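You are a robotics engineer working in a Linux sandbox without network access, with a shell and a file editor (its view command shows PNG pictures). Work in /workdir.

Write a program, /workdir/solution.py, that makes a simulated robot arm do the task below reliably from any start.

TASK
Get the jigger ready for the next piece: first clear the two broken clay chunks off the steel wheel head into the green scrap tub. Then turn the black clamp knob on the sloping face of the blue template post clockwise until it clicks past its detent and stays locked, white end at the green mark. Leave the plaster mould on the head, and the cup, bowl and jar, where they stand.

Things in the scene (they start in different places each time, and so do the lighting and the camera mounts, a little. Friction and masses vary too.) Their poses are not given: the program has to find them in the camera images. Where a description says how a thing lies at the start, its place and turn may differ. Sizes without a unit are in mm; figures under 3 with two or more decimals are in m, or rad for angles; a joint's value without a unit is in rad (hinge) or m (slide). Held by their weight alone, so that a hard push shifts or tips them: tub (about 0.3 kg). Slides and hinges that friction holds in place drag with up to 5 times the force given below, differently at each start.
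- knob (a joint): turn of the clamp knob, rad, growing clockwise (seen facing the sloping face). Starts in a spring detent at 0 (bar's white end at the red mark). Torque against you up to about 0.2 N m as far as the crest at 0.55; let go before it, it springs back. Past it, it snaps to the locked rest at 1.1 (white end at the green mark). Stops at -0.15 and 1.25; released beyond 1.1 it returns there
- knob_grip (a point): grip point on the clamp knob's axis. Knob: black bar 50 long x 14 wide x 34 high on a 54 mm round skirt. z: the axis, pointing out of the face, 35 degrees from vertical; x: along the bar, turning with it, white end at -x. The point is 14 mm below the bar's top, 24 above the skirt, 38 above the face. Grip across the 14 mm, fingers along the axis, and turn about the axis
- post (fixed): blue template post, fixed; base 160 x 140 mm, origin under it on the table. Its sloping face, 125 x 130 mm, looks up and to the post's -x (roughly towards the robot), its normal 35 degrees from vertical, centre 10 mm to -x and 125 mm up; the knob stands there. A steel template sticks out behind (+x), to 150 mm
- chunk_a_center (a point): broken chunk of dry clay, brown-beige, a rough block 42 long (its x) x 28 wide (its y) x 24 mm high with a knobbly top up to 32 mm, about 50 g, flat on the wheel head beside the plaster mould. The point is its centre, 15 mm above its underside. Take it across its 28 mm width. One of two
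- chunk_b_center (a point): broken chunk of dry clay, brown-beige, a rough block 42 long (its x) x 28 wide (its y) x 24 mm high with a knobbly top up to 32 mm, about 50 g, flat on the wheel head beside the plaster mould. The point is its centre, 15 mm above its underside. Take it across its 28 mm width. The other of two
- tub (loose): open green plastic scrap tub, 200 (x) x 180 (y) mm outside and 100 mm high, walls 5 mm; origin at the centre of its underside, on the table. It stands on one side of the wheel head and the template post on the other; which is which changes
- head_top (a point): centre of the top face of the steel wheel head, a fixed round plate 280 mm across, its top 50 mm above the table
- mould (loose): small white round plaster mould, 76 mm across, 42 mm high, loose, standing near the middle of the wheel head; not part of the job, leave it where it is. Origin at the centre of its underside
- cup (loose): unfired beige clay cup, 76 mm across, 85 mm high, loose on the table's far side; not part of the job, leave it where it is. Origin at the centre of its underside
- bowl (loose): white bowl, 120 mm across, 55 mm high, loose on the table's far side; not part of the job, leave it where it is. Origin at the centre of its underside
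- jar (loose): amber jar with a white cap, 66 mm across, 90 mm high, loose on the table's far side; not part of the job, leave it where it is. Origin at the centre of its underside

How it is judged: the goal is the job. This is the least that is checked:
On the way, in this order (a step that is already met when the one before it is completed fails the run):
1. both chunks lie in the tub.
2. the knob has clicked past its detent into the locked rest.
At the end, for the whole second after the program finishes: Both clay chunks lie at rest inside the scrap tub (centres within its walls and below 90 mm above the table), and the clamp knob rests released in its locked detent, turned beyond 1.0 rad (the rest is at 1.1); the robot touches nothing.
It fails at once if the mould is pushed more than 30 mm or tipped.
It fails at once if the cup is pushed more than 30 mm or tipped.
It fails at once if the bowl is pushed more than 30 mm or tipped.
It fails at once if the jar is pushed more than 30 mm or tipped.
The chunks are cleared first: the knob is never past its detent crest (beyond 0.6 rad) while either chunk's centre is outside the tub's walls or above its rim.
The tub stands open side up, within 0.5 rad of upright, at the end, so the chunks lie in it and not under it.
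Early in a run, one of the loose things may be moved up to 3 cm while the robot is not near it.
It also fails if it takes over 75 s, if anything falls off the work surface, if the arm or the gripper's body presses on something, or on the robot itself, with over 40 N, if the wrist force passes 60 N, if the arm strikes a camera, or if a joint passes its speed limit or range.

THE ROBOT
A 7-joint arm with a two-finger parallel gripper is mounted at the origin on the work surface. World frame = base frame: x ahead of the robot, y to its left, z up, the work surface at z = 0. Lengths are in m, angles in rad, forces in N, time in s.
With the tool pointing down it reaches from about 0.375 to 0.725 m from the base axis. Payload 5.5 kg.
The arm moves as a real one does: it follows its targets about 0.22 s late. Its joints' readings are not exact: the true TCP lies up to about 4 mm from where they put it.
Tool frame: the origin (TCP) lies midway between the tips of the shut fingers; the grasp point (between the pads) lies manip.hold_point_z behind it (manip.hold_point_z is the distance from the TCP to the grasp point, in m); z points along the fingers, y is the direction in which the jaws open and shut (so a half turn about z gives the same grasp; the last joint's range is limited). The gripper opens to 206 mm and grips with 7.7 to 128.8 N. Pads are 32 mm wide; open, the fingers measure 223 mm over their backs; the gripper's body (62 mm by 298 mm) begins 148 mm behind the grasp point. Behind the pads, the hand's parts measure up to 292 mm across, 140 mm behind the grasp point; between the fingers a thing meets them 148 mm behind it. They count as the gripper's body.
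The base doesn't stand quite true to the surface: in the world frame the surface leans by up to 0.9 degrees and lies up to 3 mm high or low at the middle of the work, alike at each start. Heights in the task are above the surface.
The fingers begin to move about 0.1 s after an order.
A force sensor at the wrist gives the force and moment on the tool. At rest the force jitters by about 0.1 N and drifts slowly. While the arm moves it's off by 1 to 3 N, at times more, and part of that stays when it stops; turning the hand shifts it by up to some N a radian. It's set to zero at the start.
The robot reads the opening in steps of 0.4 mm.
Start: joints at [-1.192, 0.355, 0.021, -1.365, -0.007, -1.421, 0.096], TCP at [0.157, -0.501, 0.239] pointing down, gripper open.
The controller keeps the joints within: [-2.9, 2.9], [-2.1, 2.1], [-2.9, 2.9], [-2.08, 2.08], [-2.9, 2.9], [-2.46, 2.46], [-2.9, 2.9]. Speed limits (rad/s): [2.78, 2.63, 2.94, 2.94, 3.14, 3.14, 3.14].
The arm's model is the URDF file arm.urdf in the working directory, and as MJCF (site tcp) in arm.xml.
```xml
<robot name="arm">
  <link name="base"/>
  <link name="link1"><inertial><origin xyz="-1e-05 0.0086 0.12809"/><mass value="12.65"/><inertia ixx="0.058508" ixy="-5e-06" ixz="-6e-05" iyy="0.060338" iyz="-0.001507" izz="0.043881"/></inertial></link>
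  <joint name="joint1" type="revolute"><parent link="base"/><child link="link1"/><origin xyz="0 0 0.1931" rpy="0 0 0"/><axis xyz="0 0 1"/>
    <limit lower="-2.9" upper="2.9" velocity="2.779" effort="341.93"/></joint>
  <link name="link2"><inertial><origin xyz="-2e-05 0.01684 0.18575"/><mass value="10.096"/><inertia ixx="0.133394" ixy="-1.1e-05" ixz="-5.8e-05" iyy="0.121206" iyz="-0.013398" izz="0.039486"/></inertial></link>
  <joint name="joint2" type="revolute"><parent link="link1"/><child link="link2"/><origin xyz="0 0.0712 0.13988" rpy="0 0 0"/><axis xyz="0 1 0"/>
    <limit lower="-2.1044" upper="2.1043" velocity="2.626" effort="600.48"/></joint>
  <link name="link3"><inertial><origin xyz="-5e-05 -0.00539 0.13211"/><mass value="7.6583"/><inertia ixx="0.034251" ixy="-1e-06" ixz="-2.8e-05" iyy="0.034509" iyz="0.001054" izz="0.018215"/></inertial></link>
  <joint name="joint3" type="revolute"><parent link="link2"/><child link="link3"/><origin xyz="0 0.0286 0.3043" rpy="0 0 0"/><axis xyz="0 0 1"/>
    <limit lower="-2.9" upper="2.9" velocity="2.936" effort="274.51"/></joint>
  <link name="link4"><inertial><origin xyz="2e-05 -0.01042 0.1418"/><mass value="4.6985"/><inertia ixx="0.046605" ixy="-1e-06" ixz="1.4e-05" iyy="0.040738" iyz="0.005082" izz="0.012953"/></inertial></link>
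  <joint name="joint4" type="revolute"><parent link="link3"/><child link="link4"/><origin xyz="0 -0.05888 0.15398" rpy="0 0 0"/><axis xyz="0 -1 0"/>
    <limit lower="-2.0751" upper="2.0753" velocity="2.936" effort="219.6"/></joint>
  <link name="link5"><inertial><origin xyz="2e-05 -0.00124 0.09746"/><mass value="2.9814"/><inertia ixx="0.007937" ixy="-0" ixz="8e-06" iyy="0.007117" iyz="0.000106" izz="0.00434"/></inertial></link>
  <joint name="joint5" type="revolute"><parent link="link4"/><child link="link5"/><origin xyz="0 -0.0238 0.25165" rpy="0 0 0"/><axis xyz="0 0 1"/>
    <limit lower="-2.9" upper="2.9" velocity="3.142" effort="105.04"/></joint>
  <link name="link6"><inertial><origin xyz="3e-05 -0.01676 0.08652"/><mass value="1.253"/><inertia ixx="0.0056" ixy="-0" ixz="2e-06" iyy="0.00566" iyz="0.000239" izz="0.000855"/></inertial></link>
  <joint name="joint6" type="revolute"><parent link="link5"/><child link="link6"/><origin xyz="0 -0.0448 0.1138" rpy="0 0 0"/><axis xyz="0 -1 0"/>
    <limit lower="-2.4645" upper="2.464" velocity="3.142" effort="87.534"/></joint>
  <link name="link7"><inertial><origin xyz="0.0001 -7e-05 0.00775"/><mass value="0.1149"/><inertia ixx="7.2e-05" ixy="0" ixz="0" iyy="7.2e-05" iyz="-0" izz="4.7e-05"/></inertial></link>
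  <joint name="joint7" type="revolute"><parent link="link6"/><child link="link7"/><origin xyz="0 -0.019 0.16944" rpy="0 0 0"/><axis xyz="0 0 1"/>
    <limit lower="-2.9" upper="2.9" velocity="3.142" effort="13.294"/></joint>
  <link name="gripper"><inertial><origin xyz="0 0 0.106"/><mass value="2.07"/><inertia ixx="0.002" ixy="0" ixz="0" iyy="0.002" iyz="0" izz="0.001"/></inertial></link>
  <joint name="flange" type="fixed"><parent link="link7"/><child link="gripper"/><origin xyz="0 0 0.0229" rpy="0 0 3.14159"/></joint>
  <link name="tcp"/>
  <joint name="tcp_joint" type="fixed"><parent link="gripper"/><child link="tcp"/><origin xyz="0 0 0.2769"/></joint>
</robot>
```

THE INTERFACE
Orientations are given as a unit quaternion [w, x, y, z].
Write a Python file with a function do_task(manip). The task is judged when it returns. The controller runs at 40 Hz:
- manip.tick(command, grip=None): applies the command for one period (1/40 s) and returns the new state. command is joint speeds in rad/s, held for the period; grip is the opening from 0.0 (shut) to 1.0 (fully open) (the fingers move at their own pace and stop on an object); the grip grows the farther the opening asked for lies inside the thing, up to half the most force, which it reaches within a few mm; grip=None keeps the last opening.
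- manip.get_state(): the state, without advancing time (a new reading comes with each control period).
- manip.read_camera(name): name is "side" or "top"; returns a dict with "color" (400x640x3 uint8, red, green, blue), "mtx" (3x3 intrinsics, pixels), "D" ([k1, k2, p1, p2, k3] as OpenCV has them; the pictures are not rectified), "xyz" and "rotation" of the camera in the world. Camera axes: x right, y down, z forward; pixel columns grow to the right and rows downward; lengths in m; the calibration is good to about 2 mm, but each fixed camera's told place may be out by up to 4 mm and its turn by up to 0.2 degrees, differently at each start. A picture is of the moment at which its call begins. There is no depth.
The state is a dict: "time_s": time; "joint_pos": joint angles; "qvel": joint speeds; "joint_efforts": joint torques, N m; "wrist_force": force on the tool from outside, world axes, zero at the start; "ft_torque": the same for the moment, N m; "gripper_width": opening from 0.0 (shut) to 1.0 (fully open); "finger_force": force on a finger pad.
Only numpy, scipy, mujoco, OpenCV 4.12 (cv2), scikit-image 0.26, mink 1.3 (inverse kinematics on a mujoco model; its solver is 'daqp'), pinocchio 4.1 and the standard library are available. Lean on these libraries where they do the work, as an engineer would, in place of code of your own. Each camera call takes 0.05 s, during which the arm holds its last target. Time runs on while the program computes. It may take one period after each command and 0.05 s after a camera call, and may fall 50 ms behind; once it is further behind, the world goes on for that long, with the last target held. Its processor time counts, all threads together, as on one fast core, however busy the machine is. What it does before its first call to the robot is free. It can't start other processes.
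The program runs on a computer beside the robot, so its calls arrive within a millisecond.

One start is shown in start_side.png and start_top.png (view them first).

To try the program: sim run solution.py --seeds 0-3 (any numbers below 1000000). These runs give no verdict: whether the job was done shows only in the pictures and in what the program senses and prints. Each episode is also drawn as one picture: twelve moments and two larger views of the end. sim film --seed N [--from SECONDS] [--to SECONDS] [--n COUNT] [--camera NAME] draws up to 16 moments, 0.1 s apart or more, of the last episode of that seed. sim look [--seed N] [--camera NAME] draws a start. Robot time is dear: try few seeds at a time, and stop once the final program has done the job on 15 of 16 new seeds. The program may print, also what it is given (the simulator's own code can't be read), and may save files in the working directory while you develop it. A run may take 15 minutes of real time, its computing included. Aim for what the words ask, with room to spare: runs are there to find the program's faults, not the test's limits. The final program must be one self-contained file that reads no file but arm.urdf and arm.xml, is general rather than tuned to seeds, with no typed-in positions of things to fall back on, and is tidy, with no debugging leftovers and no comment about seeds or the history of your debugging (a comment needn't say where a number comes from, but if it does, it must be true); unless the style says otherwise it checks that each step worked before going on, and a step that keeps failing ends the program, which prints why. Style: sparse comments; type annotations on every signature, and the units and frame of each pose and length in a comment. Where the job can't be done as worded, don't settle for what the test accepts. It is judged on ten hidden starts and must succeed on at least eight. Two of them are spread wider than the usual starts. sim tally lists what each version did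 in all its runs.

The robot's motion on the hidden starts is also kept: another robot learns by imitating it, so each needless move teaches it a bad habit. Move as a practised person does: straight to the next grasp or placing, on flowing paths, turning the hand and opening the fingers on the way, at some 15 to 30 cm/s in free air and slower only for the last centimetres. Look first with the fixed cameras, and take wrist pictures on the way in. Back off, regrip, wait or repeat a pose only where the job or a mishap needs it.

View /workdir/start_side.png

View /workdir/start_top.png

```bash
cd /workdir; ls -la; cat arm.xml; sim --help; nproc
```

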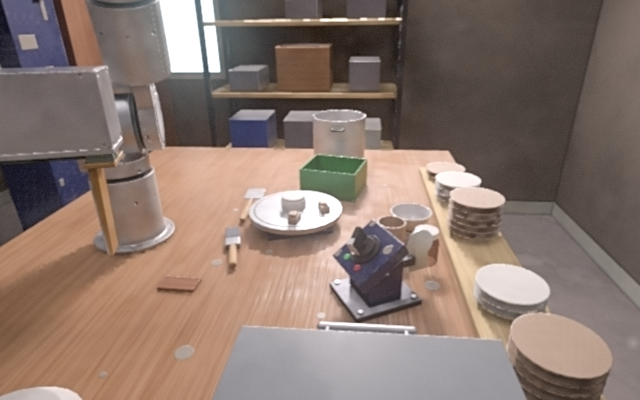

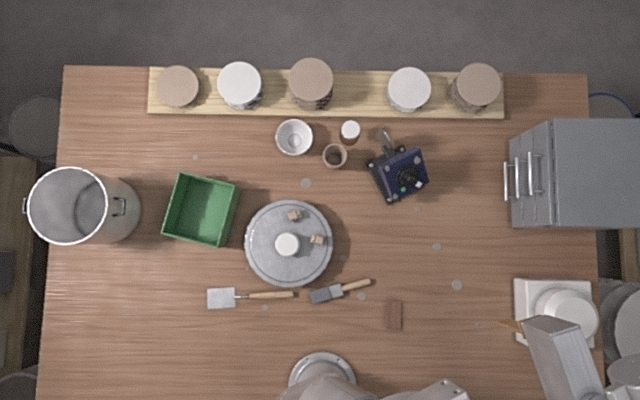

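```text
total 708
drwxr-xr-x  3 agent agent   4096 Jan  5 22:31 .
drwxr-xr-x 23 root  root    4096 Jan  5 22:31 ..
-rw-r--r--  1 agent agent   3490 Jan  1  1970 arm.urdf
-rw-r--r--  1 agent agent   2423 Jan  1  1970 arm.xml
drwxr-xr-x  2 agent agent   4096 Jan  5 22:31 pics
-rw-r--r--  1 agent agent 325169 Jan  1  1970 start_side.png
-rw-r--r--  1 agent agent 374975 Jan  1  1970 start_top.png
<mujoco model="arm">
  <compiler angle="radian" eulerseq="XYZ"/>
  <worldbody>
    <body name="link1" pos="0 0 0.1931" euler="0 0 0">
      <joint name="joint1" axis="0 0 1" range="-2.9 2.9" armature="19.3"/>
      <inertial pos="-1e-05 0.0086 0.12809" mass="12.65" fullinertia="0.058508 0.060338 0.043881 -5e-06 -6e-05 -0.001507"/>
      <body name="link2" pos="0 0.0712 0.13988" euler="0 0 0">
        <joint name="joint2" axis="0 1 0" range="-2.1044 2.1043" armature="34.1"/>
        <inertial pos="-2e-05 0.01684 0.18575" mass="10.096" fullinertia="0.133394 0.121206 0.039486 -1.1e-05 -5.8e-05 -0.013398"/>
        <body name="link3" pos="0 0.0286 0.3043" euler="0 0 0">
          <joint name="joint3" axis="0 0 1" range="-2.9 2.9" armature="11.2"/>
          <inertial pos="-5e-05 -0.00539 0.13211" mass="7.6583" fullinertia="0.034251 0.034509 0.018215 -1e-06 -2.8e-05 0.001054"/>
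          <body name="link4" pos="0 -0.05888 0.15398" euler="0 0 0">
            <joint name="joint4" axis="0 -1 0" range="-2.0751 2.0753" armature="10.8"/>
            <inertial pos="2e-05 -0.01042 0.1418" mass="4.6985" fullinertia="0.046605 0.040738 0.012953 -1e-06 1.4e-05 0.005082"/>
            <body name="link5" pos="0 -0.0238 0.25165" euler="0 0 0">
              <joint name="joint5" axis="0 0 1" range="-2.9 2.9" armature="1.38"/>
              <inertial pos="2e-05 -0.00124 0.09746" mass="2.9814" fullinertia="0.007937 0.007117 0.00434 -0 8e-06 0.000106"/>
              <body name="link6" pos="0 -0.0448 0.1138" euler="0 0 0">
                <joint name="joint6" axis="0 -1 0" range="-2.4645 2.464" armature="0.976"/>
                <inertial pos="3e-05 -0.01676 0.08652" mass="1.253" fullinertia="0.0056 0.00566 0.000855 -0 2e-06 0.000239"/>
                <body name="link7" pos="0 -0.019 0.16944" euler="0 0 0">
                  <joint name="joint7" axis="0 0 1" range="-2.9 2.9" armature="0.0776"/>
                  <inertial pos="0.0001 -7e-05 0.00775" mass="0.1149" fullinertia="7.2e-05 7.2e-05 4.7e-05 0 0 -0"/>
                  <body name="gripper" pos="0 0 0.0229" euler="0 0 3.14159">
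                    <inertial pos="0 0 0.106" mass="2.07" diaginertia="0.002 0.002 0.001"/>
                    <site name="tcp" pos="0 0 0.2769"/>
                  </body>
                </body>
              </body>
            </body>
          </body>
        </body>
      </body>
    </body>
  </worldbody>
</mujoco>usage: sim [-h] {run,look,film,tally} ...

positional arguments:
  {run,look,film,tally}

options:
  -h, --help            show this help message and exit
4
```

```bash
cd /workdir; for c in run look film tally; do sim $c --help; done; ls pics; python -c "import mujoco,sys;print(mujoco.__version__,sys.version)"; python -c "import matplotlib"
```

```text
usage: sim run [-h] [--seeds SEEDS] [--film] program

positional arguments:
  program

options:
  -h, --help     show this help message and exit
  --seeds SEEDS
  --film
usage: sim look [-h] [--seed SEED] [--camera CAMERA]

options:
  -h, --help       show this help message and exit
  --seed SEED
  --camera CAMERA
usage: sim film [-h] [--seed SEED] [--from START] [--to STOP] [--n N]
                [--camera CAMERA]

options:
  -h, --help       show this help message and exit
  --seed SEED
  --from START
  --to STOP
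  --n N
  --camera CAMERA
usage: sim tally [-h] [program]

positional arguments:
  program

options:
  -h, --help  show this help message and exit
3.10.0 3.13.15 (main, Aug  5 2026, 12:25:43) [GCC 15.3.0]
Traceback (most recent call last):
  File "<string>", line 1, in <module>
    import matplotlib
ModuleNotFoundError: No module named 'matplotlib'
```

```bash
cd /workdir; mkdir -p data; cat > capture.py <<'E'
import pickle, time, numpy as np, hashlib
def do_task(manip):
    d={'state':manip.get_state(),'hold':manip.hold_point_z}
    for n in ('top','side'):
        d[n]=[manip.read_camera(n) for _ in range(3)]
    key=hashlib.md5(np.asarray(d['top'][0]['xyz']).tobytes()).hexdigest()[:6]
    pickle.dump(d,open(f'data/cap_{key}.pkl','wb'))
    print('KEY',key,manip.hold_point_z)
    for n in ('top','side'):
        print({k:np.round(v,4).tolist() for k,v in d[n][0].items() if k!='color'})
    print(d['state'])
E
time sim run capture.py --seeds 0-11 | tee cap.log | cut -c1-700; ls data pics
```

```text
seed 0: ran (1.6 s)
  peaks (forces smoothed over 0.04 s; joint_speed as a share of its limit): {'wrist_N': 0.04, 'joint_speed': 0.0}
  printed:
    KEY 2ae243 0.0115
    {'mtx': [[383.2362, 0.0, 322.0726], [0.0, 383.2362, 202.7364], [0.0, 0.0, 1.0]], 'D': [0.0158, 0.0, 0.0, 0.0, 0.0], 'xyz': [0.4583, 0.0147, 1.2462], 'rotation': [0.0296, -0.7044, 0.7082, -0.0368]}
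    {'mtx': [[415.7358, 0.0, 322.9691], [0.0, 415.7358, 202.5224], [0.0, 0.0, 1.0]], 'D': [0.01, 0.0, 0.0, 0.0, 0.0], 'xyz': [0.6522, -1.0346, 0.5732], 'rotation': [-0.5454, 0.8371, 0.0387, -0.0185]}
    {'time_s': 0.0, 'joint_pos': array([-1.1925051 ,  0.35517602,  0.02126289, -1.36592839, -0.00733213,
           -1.42150455,  0.09550469]), 'qvel': array([-2.59146124e-03, -1.07742010e-03, -2.19770947e-03,  1.15098845e-05,
            1.09730981e-03,  4.20409425e-03,  3.91670239e-04]), 'joint_efforts': array([ 2.28957350e-01, -6.45151489e+01, -3.63116536e+00,  2.87530235e+01,
           -2.15985093e+00, -5.49078903e-02,  1.30665501e-02]), 'wrist_force': array([0., 0., 0.]), 'ft_torque': array([-0.00291638, -0.00188642, -0.0043867 ]), 'finger_force': 0.0, 'gripper_width': 0.9993433852140078}
seed 1: ran (1.6 s)
  peaks (forces smoothed over 0.04 s; joint_speed as a share of its limit): {'wrist_N': 0.04, 'joint_speed': 0.0}
  printed:
    KEY 5d6c41 0.0115
    {'mtx': [[383.2362, 0.0, 322.0726], [0.0, 383.2362, 202.7364], [0.0, 0.0, 1.0]], 'D': [0.0158, 0.0, 0.0, 0.0, 0.0], 'xyz': [0.4432, 0.0247, 1.2688], 'rotation': [0.034, -0.6991, 0.7131, -0.0391]}
    {'mtx': [[415.7358, 0.0, 322.9691], [0.0, 415.7358, 202.5224], [0.0, 0.0, 1.0]], 'D': [0.01, 0.0, 0.0, 0.0, 0.0], 'xyz': [0.6517, -1.0199, 0.5873], 'rotation': [-0.5391, 0.8414, 0.0236, -0.0294]}
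    {'time_s': 0.0, 'joint_pos': array([-1.19250213,  0.35517874,  0.02125876, -1.36593135, -0.00733129,
           -1.4214967 ,  0.09549883]), 'qvel': array([-0.00221405, -0.00011892,  0.00272638,  0.00224427,  0.00142128,
            0.00224502,  0.00113109]), 'joint_efforts': array([ 2.30871164e-01, -6.45009083e+01, -3.62431939e+00,  2.87699754e+01,
           -2.14716558e+00, -4.94385030e-02,  1.28435806e-02]), 'wrist_force': array([0., 0., 0.]), 'ft_torque': array([ 0.00432884, -0.00990418,  0.00293025]), 'finger_force': 0.0, 'gripper_width': 0.9993433852140078}
seed 2: ran (1.6 s)
  peaks (forces smoothed over 0.04 s; joint_speed as a share of its limit): {'wrist_N': 0.04, 'joint_speed': 0.0}
  printed:
    KEY d84814 0.0115
    {'mtx': [[383.2362, 0.0, 322.0726], [0.0, 383.2362, 202.7364], [0.0, 0.0, 1.0]], 'D': [0.0158, 0.0, 0.0, 0.0, 0.0], 'xyz': [0.4529, 0.0426, 1.2717], 'rotation': [-0.0226, 0.712, -0.7003, 0.0464]}
    {'mtx': [[415.7358, 0.0, 322.9691], [0.0, 415.7358, 202.5224], [0.0, 0.0, 1.0]], 'D': [0.01, 0.0, 0.0, 0.0, 0.0], 'xyz': [0.6474, -1.017, 0.6087], 'rotation': [-0.5286, 0.848, 0.0362, -0.015]}
    {'time_s': 0.0, 'joint_pos': array([-1.19249814,  0.35517884,  0.02126066, -1.36592867, -0.00733452,
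           -1.42149432,  0.09550081]), 'qvel': array([ 0.00159834,  0.00091083,  0.00148647, -0.00187007,  0.00110268,
            0.00092811,  0.00033329]), 'joint_efforts': array([ 2.28700444e-01, -6.45139795e+01, -3.64560309e+00,  2.87528682e+01,
           -2.15594956e+00, -5.39414012e-02, -2.33690828e-03]), 'wrist_force': array([0., 0., 0.]), 'ft_torque': array([ 0.0010902 ,  0.00568766, -0.00309771]), 'finger_force': 0.0, 'gripper_width': 0.9993433852140078}
seed 3: ran (1.6 s)
  peaks (forces smoothed over 0.04 s; joint_speed as a share of its limit): {'wrist_N': 0.04, 'joint_speed': 0.0}
  printed:
    KEY 80def0 0.0115
    {'mtx': [[383.2362, 0.0, 322.0726], [0.0, 383.2362, 202.7364], [0.0, 0.0, 1.0]], 'D': [0.0158, 0.0, 0.0, 0.0, 0.0], 'xyz': [0.4662, 0.0257, 1.2732], 'rotation': [-0.0252, 0.7149, -0.6984, 0.0232]}
    {'mtx': [[415.7358, 0.0, 322.9691], [0.0, 415.7358, 202.5224], [0.0, 0.0, 1.0]], 'D': [0.01, 0.0, 0.0, 0.0, 0.0], 'xyz': [0.6318, -1.0126, 0.5728], 'rotation': [-0.5445, 0.8378, 0.0367, -0.0182]}
    {'time_s': 0.0, 'joint_pos': array([-1.19250102,  0.35517831,  0.0212577 , -1.36592901, -0.0073273 ,
           -1.42149826,  0.09550174]), 'qvel': array([ 2.51135737e-04,  1.42021130e-03, -5.69559026e-04, -1.26914674e-03,
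           -1.47732117e-04, -1.28442347e-03, -3.28664320e-06]), 'joint_efforts': array([ 2.43158363e-01, -6.45078983e+01, -3.63816823e+00,  2.87398630e+01,
           -2.15631979e+00, -4.56758007e-02,  1.58156543e-02]), 'wrist_force': array([0., 0., 0.]), 'ft_torque': array([-0.00288103, -0.00400515, -0.00612457]), 'finger_force': 0.0, 'gripper_width': 0.9993433852140078}
seed 4: ran (1.6 s)
  peaks (forces smoothed over 0.04 s; joint_speed as a share of its limit): {'wrist_N': 0.04, 'joint_speed': 0.0}
  printed:
    KEY 4a3736 0.0115
    {'mtx': [[383.2362, 0.0, 322.0726], [0.0, 383.2362, 202.7364], [0.0, 0.0, 1.0]], 'D': [0.0158, 0.0, 0.0, 0.0, 0.0], 'xyz': [0.4439, 0.0119, 1.2731], 'rotation': [-0.0403, 0.7107, -0.7015, 0.035]}
    {'mtx': [[415.7358, 0.0, 322.9691], [0.0, 415.7358, 202.5224], [0.0, 0.0, 1.0]], 'D': [0.01, 0.0, 0.0, 0.0, 0.0], 'xyz': [0.6674, -1.0463, 0.602], 'rotation': [-0.5397, 0.8396, 0.0525, -0.032]}
    {'time_s': 0.0, 'joint_pos': array([-1.19250143,  0.35517886,  0.02125983, -1.36592663, -0.00733067,
           -1.42149846,  0.0954953 ]), 'qvel': array([-7.56750909e-04, -1.15464082e-03, -1.24510883e-03,  6.20203832e-04,
            8.42132664e-04, -2.31050314e-04, -9.97843730e-06]), 'joint_efforts': array([ 2.33810930e-01, -6.45255045e+01, -3.64337220e+00,  2.87554798e+01,
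           -2.16279802e+00, -3.51939436e-02, -5.78669138e-03]), 'wrist_force': array([0., 0., 0.]), 'ft_torque': array([ 0.01137588, -0.00817063,  0.01221639]), 'finger_force': 0.0, 'gripper_width': 0.9993433852140078}
seed 5: ran (1.6 s)
  peaks (forces smoothed over 0.04 s; joint_speed as a share of its limit): {'wrist_N': 0.04, 'joint_speed': 0.0}
  printed:
    KEY 1159f5 0.0115
    {'mtx': [[383.2362, 0.0, 322.0726], [0.0, 383.2362, 202.7364], [0.0, 0.0, 1.0]], 'D': [0.0158, 0.0, 0.0, 0.0, 0.0], 'xyz': [0.4522, 0.0371, 1.26], 'rotation': [0.0223, -0.7015, 0.7112, -0.0404]}
    {'mtx': [[415.7358, 0.0, 322.9691], [0.0, 415.7358, 202.5224], [0.0, 0.0, 1.0]], 'D': [0.01, 0.0, 0.0, 0.0, 0.0], 'xyz': [0.6358, -1.023, 0.5916], 'rotation': [-0.5455, 0.8374, 0.022, -0.0277]}
    {'time_s': 0.0, 'joint_pos': array([-1.19250079,  0.35517572,  0.02125905, -1.36593353, -0.00733011,
           -1.42150219,  0.0954944 ]), 'qvel': array([-1.27644122e-03, -2.29633921e-03,  7.24610181e-04, -2.87237320e-05,
            9.89908503e-04, -2.96919783e-03, -1.50636691e-03]), 'joint_efforts': array([ 2.39750648e-01, -6.45289633e+01, -3.63032047e+00,  2.87333081e+01,
           -2.16536777e+00, -5.74780306e-02,  1.88779228e-02]), 'wrist_force': array([0., 0., 0.]), 'ft_torque': array([-0.00096139,  0.00257334,  0.0041251 ]), 'finger_force': 0.0, 'gripper_width': 0.9993433852140078}
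seed 6: ran (1.6 s)
  peaks (forces smoothed over 0.04 s; joint_speed as a share of its limit): {'wrist_N': 0.04, 'joint_speed': 0.0}
  printed:
    KEY 78d418 0.0115
    {'mtx': [[383.2362, 0.0, 322.0726], [0.0, 383.2362, 202.7364], [0.0, 0.0, 1.0]], 'D': [0.0158, 0.0, 0.0, 0.0, 0.0], 'xyz': [0.4802, 0.0106, 1.2613], 'rotation': [-0.024, 0.7109, -0.7022, 0.0302]}
    {'mtx': [[415.7358, 0.0, 322.9691], [0.0, 415.7358, 202.5224], [0.0, 0.0, 1.0]], 'D': [0.01, 0.0, 0.0, 0.0, 0.0], 'xyz': [0.6531, -1.0358, 0.5849], 'rotation': [-0.5483, 0.8343, 0.0539, -0.0185]}
    {'time_s': 0.0, 'joint_pos': array([-1.19250536,  0.35517523,  0.02125895, -1.36593028, -0.00733551,
           -1.42149483,  0.09549954]), 'qvel': array([ 0.00015961, -0.00135669, -0.00088384,  0.00081111,  0.00037757,
           -0.00038873,  0.00023444]), 'joint_efforts': array([ 2.45887648e-01, -6.45016462e+01, -3.63055762e+00,  2.87555782e+01,
           -2.17166033e+00, -4.66418604e-02,  2.90107269e-03]), 'wrist_force': array([0., 0., 0.]), 'ft_torque': array([0.00500475, 0.00182128, 0.00232124]), 'finger_force': 0.0, 'gripper_width': 0.9993433852140078}
seed 7: ran (1.6 s)
  peaks (forces smoothed over 0.04 s; joint_speed as a share of its limit): {'wrist_N': 0.04, 'joint_speed': 0.0}
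  printed:
    KEY 82a39d 0.0115
    {'mtx': [[383.2362, 0.0, 322.0726], [0.0, 383.2362, 202.7364], [0.0, 0.0, 1.0]], 'D': [0.0158, 0.0, 0.0, 0.0, 0.0], 'xyz': [0.4406, 0.0162, 1.2523], 'rotation': [-0.0396, 0.7162, -0.696, 0.0343]}
    {'mtx': [[415.7358, 0.0, 322.9691], [0.0, 415.7358, 202.5224], [0.0, 0.0, 1.0]], 'D': [0.01, 0.0, 0.0, 0.0, 0.0], 'xyz': [0.6342, -1.0398, 0.5925], 'rotation': [-0.537, 0.8427, 0.0232, -0.0302]}
    {'time_s': 0.0, 'joint_pos': array([-1.19250428,  0.35517896,  0.02125832, -1.36593467, -0.00733065,
           -1.42150123,  0.09549938]), 'qvel': array([ 0.0001063 ,  0.00021803,  0.00205778, -0.00146764,  0.00080334,
            0.00129566, -0.00097648]), 'joint_efforts': array([ 2.58177644e-01, -6.45238540e+01, -3.65424193e+00,  2.87687564e+01,
           -2.16384507e+00, -7.02179846e-02,  1.41132039e-02]), 'wrist_force': array([0., 0., 0.]), 'ft_torque': array([-0.00610916,  0.00409122,  0.01108336]), 'finger_force': 0.0, 'gripper_width': 0.9993433852140078}
seed 8: ran (1.6 s)
  peaks (forces smoothed over 0.04 s; joint_speed as a share of its limit): {'wrist_N': 0.04, 'joint_speed': 0.0}
  printed:
    KEY 66e0d9 0.0115
    {'mtx': [[383.2362, 0.0, 322.0726], [0.0, 383.2362, 202.7364], [0.0, 0.0, 1.0]], 'D': [0.0158, 0.0, 0.0, 0.0, 0.0], 'xyz': [0.4742, 0.0347, 1.2629], 'rotation': [-0.0151, 0.7152, -0.6976, 0.0385]}
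    {'mtx': [[415.7358, 0.0, 322.9691], [0.0, 415.7358, 202.5224], [0.0, 0.0, 1.0]], 'D': [0.01, 0.0, 0.0, 0.0, 0.0], 'xyz': [0.6673, -1.0315, 0.6104], 'rotation': [-0.5388, 0.8411, 0.0399, -0.0266]}
    {'time_s': 0.0, 'joint_pos': array([-1.19250194,  0.35517692,  0.02125366, -1.365927  , -0.00732862,
           -1.4214939 ,  0.09550224]), 'qvel': array([ 9.25292288e-05,  2.23773708e-05, -1.26251794e-05,  6.35777656e-04,
            5.78789051e-04, -1.59017871e-03, -2.21979855e-03]), 'joint_efforts': array([ 2.57786205e-01, -6.45271006e+01, -3.64084981e+00,  2.87382691e+01,
           -2.15319378e+00, -5.26320802e-02,  7.19362320e-04]), 'wrist_force': array([0., 0., 0.]), 'ft_torque': array([-0.00125138,  0.00673062, -0.00715818]), 'finger_force': 0.0, 'gripper_width': 0.9993433852140078}
seed 9: ran (1.6 s)
  peaks (forces smoothed over 0.04 s; joint_speed as a share of its limit): {'wrist_N': 0.04, 'joint_speed': 0.0}
  printed:
    KEY ee8f56 0.0115
    {'mtx': [[383.2362, 0.0, 322.0726], [0.0, 383.2362, 202.7364], [0.0, 0.0, 1.0]], 'D': [0.0158, 0.0, 0.0, 0.0, 0.0], 'xyz': [0.4513, 0.0235, 1.2725], 'rotation': [0.0324, -0.697, 0.7152, -0.04]}
    {'mtx': [[415.7358, 0.0, 322.9691], [0.0, 415.7358, 202.5224], [0.0, 0.0, 1.0]], 'D': [0.01, 0.0, 0.0, 0.0, 0.0], 'xyz': [0.6656, -1.0185, 0.5965], 'rotation': [-0.5384, 0.8411, 0.0486, -0.0177]}
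    {'time_s': 0.0, 'joint_pos': array([-1.19249837,  0.35517455,  0.02126367, -1.36592338, -0.00733536,
           -1.42149629,  0.09550065]), 'qvel': array([-0.00078262, -0.00017325,  0.0003734 , -0.00121176, -0.00014236,
            0.00058497,  0.00038891]), 'joint_efforts': array([ 2.22240116e-01, -6.45266420e+01, -3.61942390e+00,  2.87563400e+01,
           -2.16635967e+00, -6.33212682e-02, -7.31542538e-03]), 'wrist_force': array([0., 0., 0.]), 'ft_torque': array([ 0.00237938,  0.00703382, -0.0004093 ]), 'finger_force': 0.0, 'gripper_width': 0.9993433852140078}
seed 10: ran (1.6 s)
  peaks (forces smoothed over 0.04 s; joint_speed as a share of its limit): {'wrist_N': 0.04, 'joint_speed': 0.0}
  printed:
    KEY b67341 0.0115
    {'mtx': [[383.2362, 0.0, 322.0726], [0.0, 383.2362, 202.7364], [0.0, 0.0, 1.0]], 'D': [0.0158, 0.0, 0.0, 0.0, 0.0], 'xyz': [0.4788, 0.0169, 1.2788], 'rotation': [-0.0135, 0.7157, -0.6978, 0.0247]}
    {'mtx': [[415.7358, 0.0, 322.9691], [0.0, 415.7358, 202.5224], [0.0, 0.0, 1.0]], 'D': [0.01, 0.0, 0.0, 0.0, 0.0], 'xyz': [0.6694, -1.0171, 0.6108], 'rotation': [-0.5359, 0.8424, 0.0528, -0.0183]}
    {'time_s': 0.0, 'joint_pos': array([-1.19250217,  0.35518182,  0.02125901, -1.36592686, -0.00732983,
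           -1.42150072,  0.09549749]), 'qvel': array([ 1.55930612e-03, -8.74714073e-04,  5.75069646e-04,  1.34609274e-04,
           -9.83618528e-05, -8.45471154e-04, -1.12352079e-03]), 'joint_efforts': array([ 2.45354898e-01, -6.44974177e+01, -3.63580005e+00,  2.87391746e+01,
           -2.14941417e+00, -4.81228180e-02, -7.32993342e-03]), 'wrist_force': array([0., 0., 0.]), 'ft_torque': array([ 0.00696706, -0.00708897,  0.0056793 ]), 'finger_force': 0.0, 'gripper_width': 0.9993433852140078}
seed 11: ran (1.6 s)
  peaks (forces smoothed over 0.04 s; joint_speed as a share of its limit): {'wrist_N': 0.04, 'joint_speed': 0.0}
  printed:
    KEY cbfe57 0.0115
    {'mtx': [[383.2362, 0.0, 322.0726], [0.0, 383.2362, 202.7364], [0.0, 0.0, 1.0]], 'D': [0.0158, 0.0, 0.0, 0.0, 0.0], 'xyz': [0.4502, 0.0173, 1.2786], 'rotation': [0.0362, -0.7039, 0.7087, -0.0319]}
    {'mtx': [[415.7358, 0.0, 322.9691], [0.0, 415.7358, 202.5224], [0.0, 0.0, 1.0]], 'D': [0.01, 0.0, 0.0, 0.0, 0.0], 'xyz': [0.6582, -1.0361, 0.6136], 'rotation': [-0.5358, 0.8426, 0.0453, -0.0304]}
    {'time_s': 0.0, 'joint_pos': array([-1.19249855,  0.35517773,  0.02125484, -1.36593651, -0.00732975,
           -1.42149421,  0.09549962]), 'qvel': array([-0.0023136 , -0.00217198, -0.00044421, -0.00056848, -0.00023993,
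           -0.00092359, -0.00203016]), 'joint_efforts': array([ 2.56465440e-01, -6.45088423e+01, -3.66356787e+00,  2.87622566e+01,
           -2.17527117e+00, -7.08571617e-02,  6.78137399e-03]), 'wrist_force': array([0., 0., 0.]), 'ft_torque': array([ 0.00138136, -0.01036779, -0.00707431]), 'finger_force': 0.0, 'gripper_width': 0.9993433852140078}
12 run
data:
cap_1159f5.pkl
cap_2ae243.pkl
cap_4a3736.pkl
cap_5d6c41.pkl
cap_66e0d9.pkl
cap_78d418.pkl
cap_80def0.pkl
cap_82a39d.pkl
cap_b67341.pkl
cap_cbfe57.pkl
cap_d84814.pkl
cap_ee8f56.pkl

pics:

real	0m8.196s
user	0m0.021s
sys	0m0.004s
```

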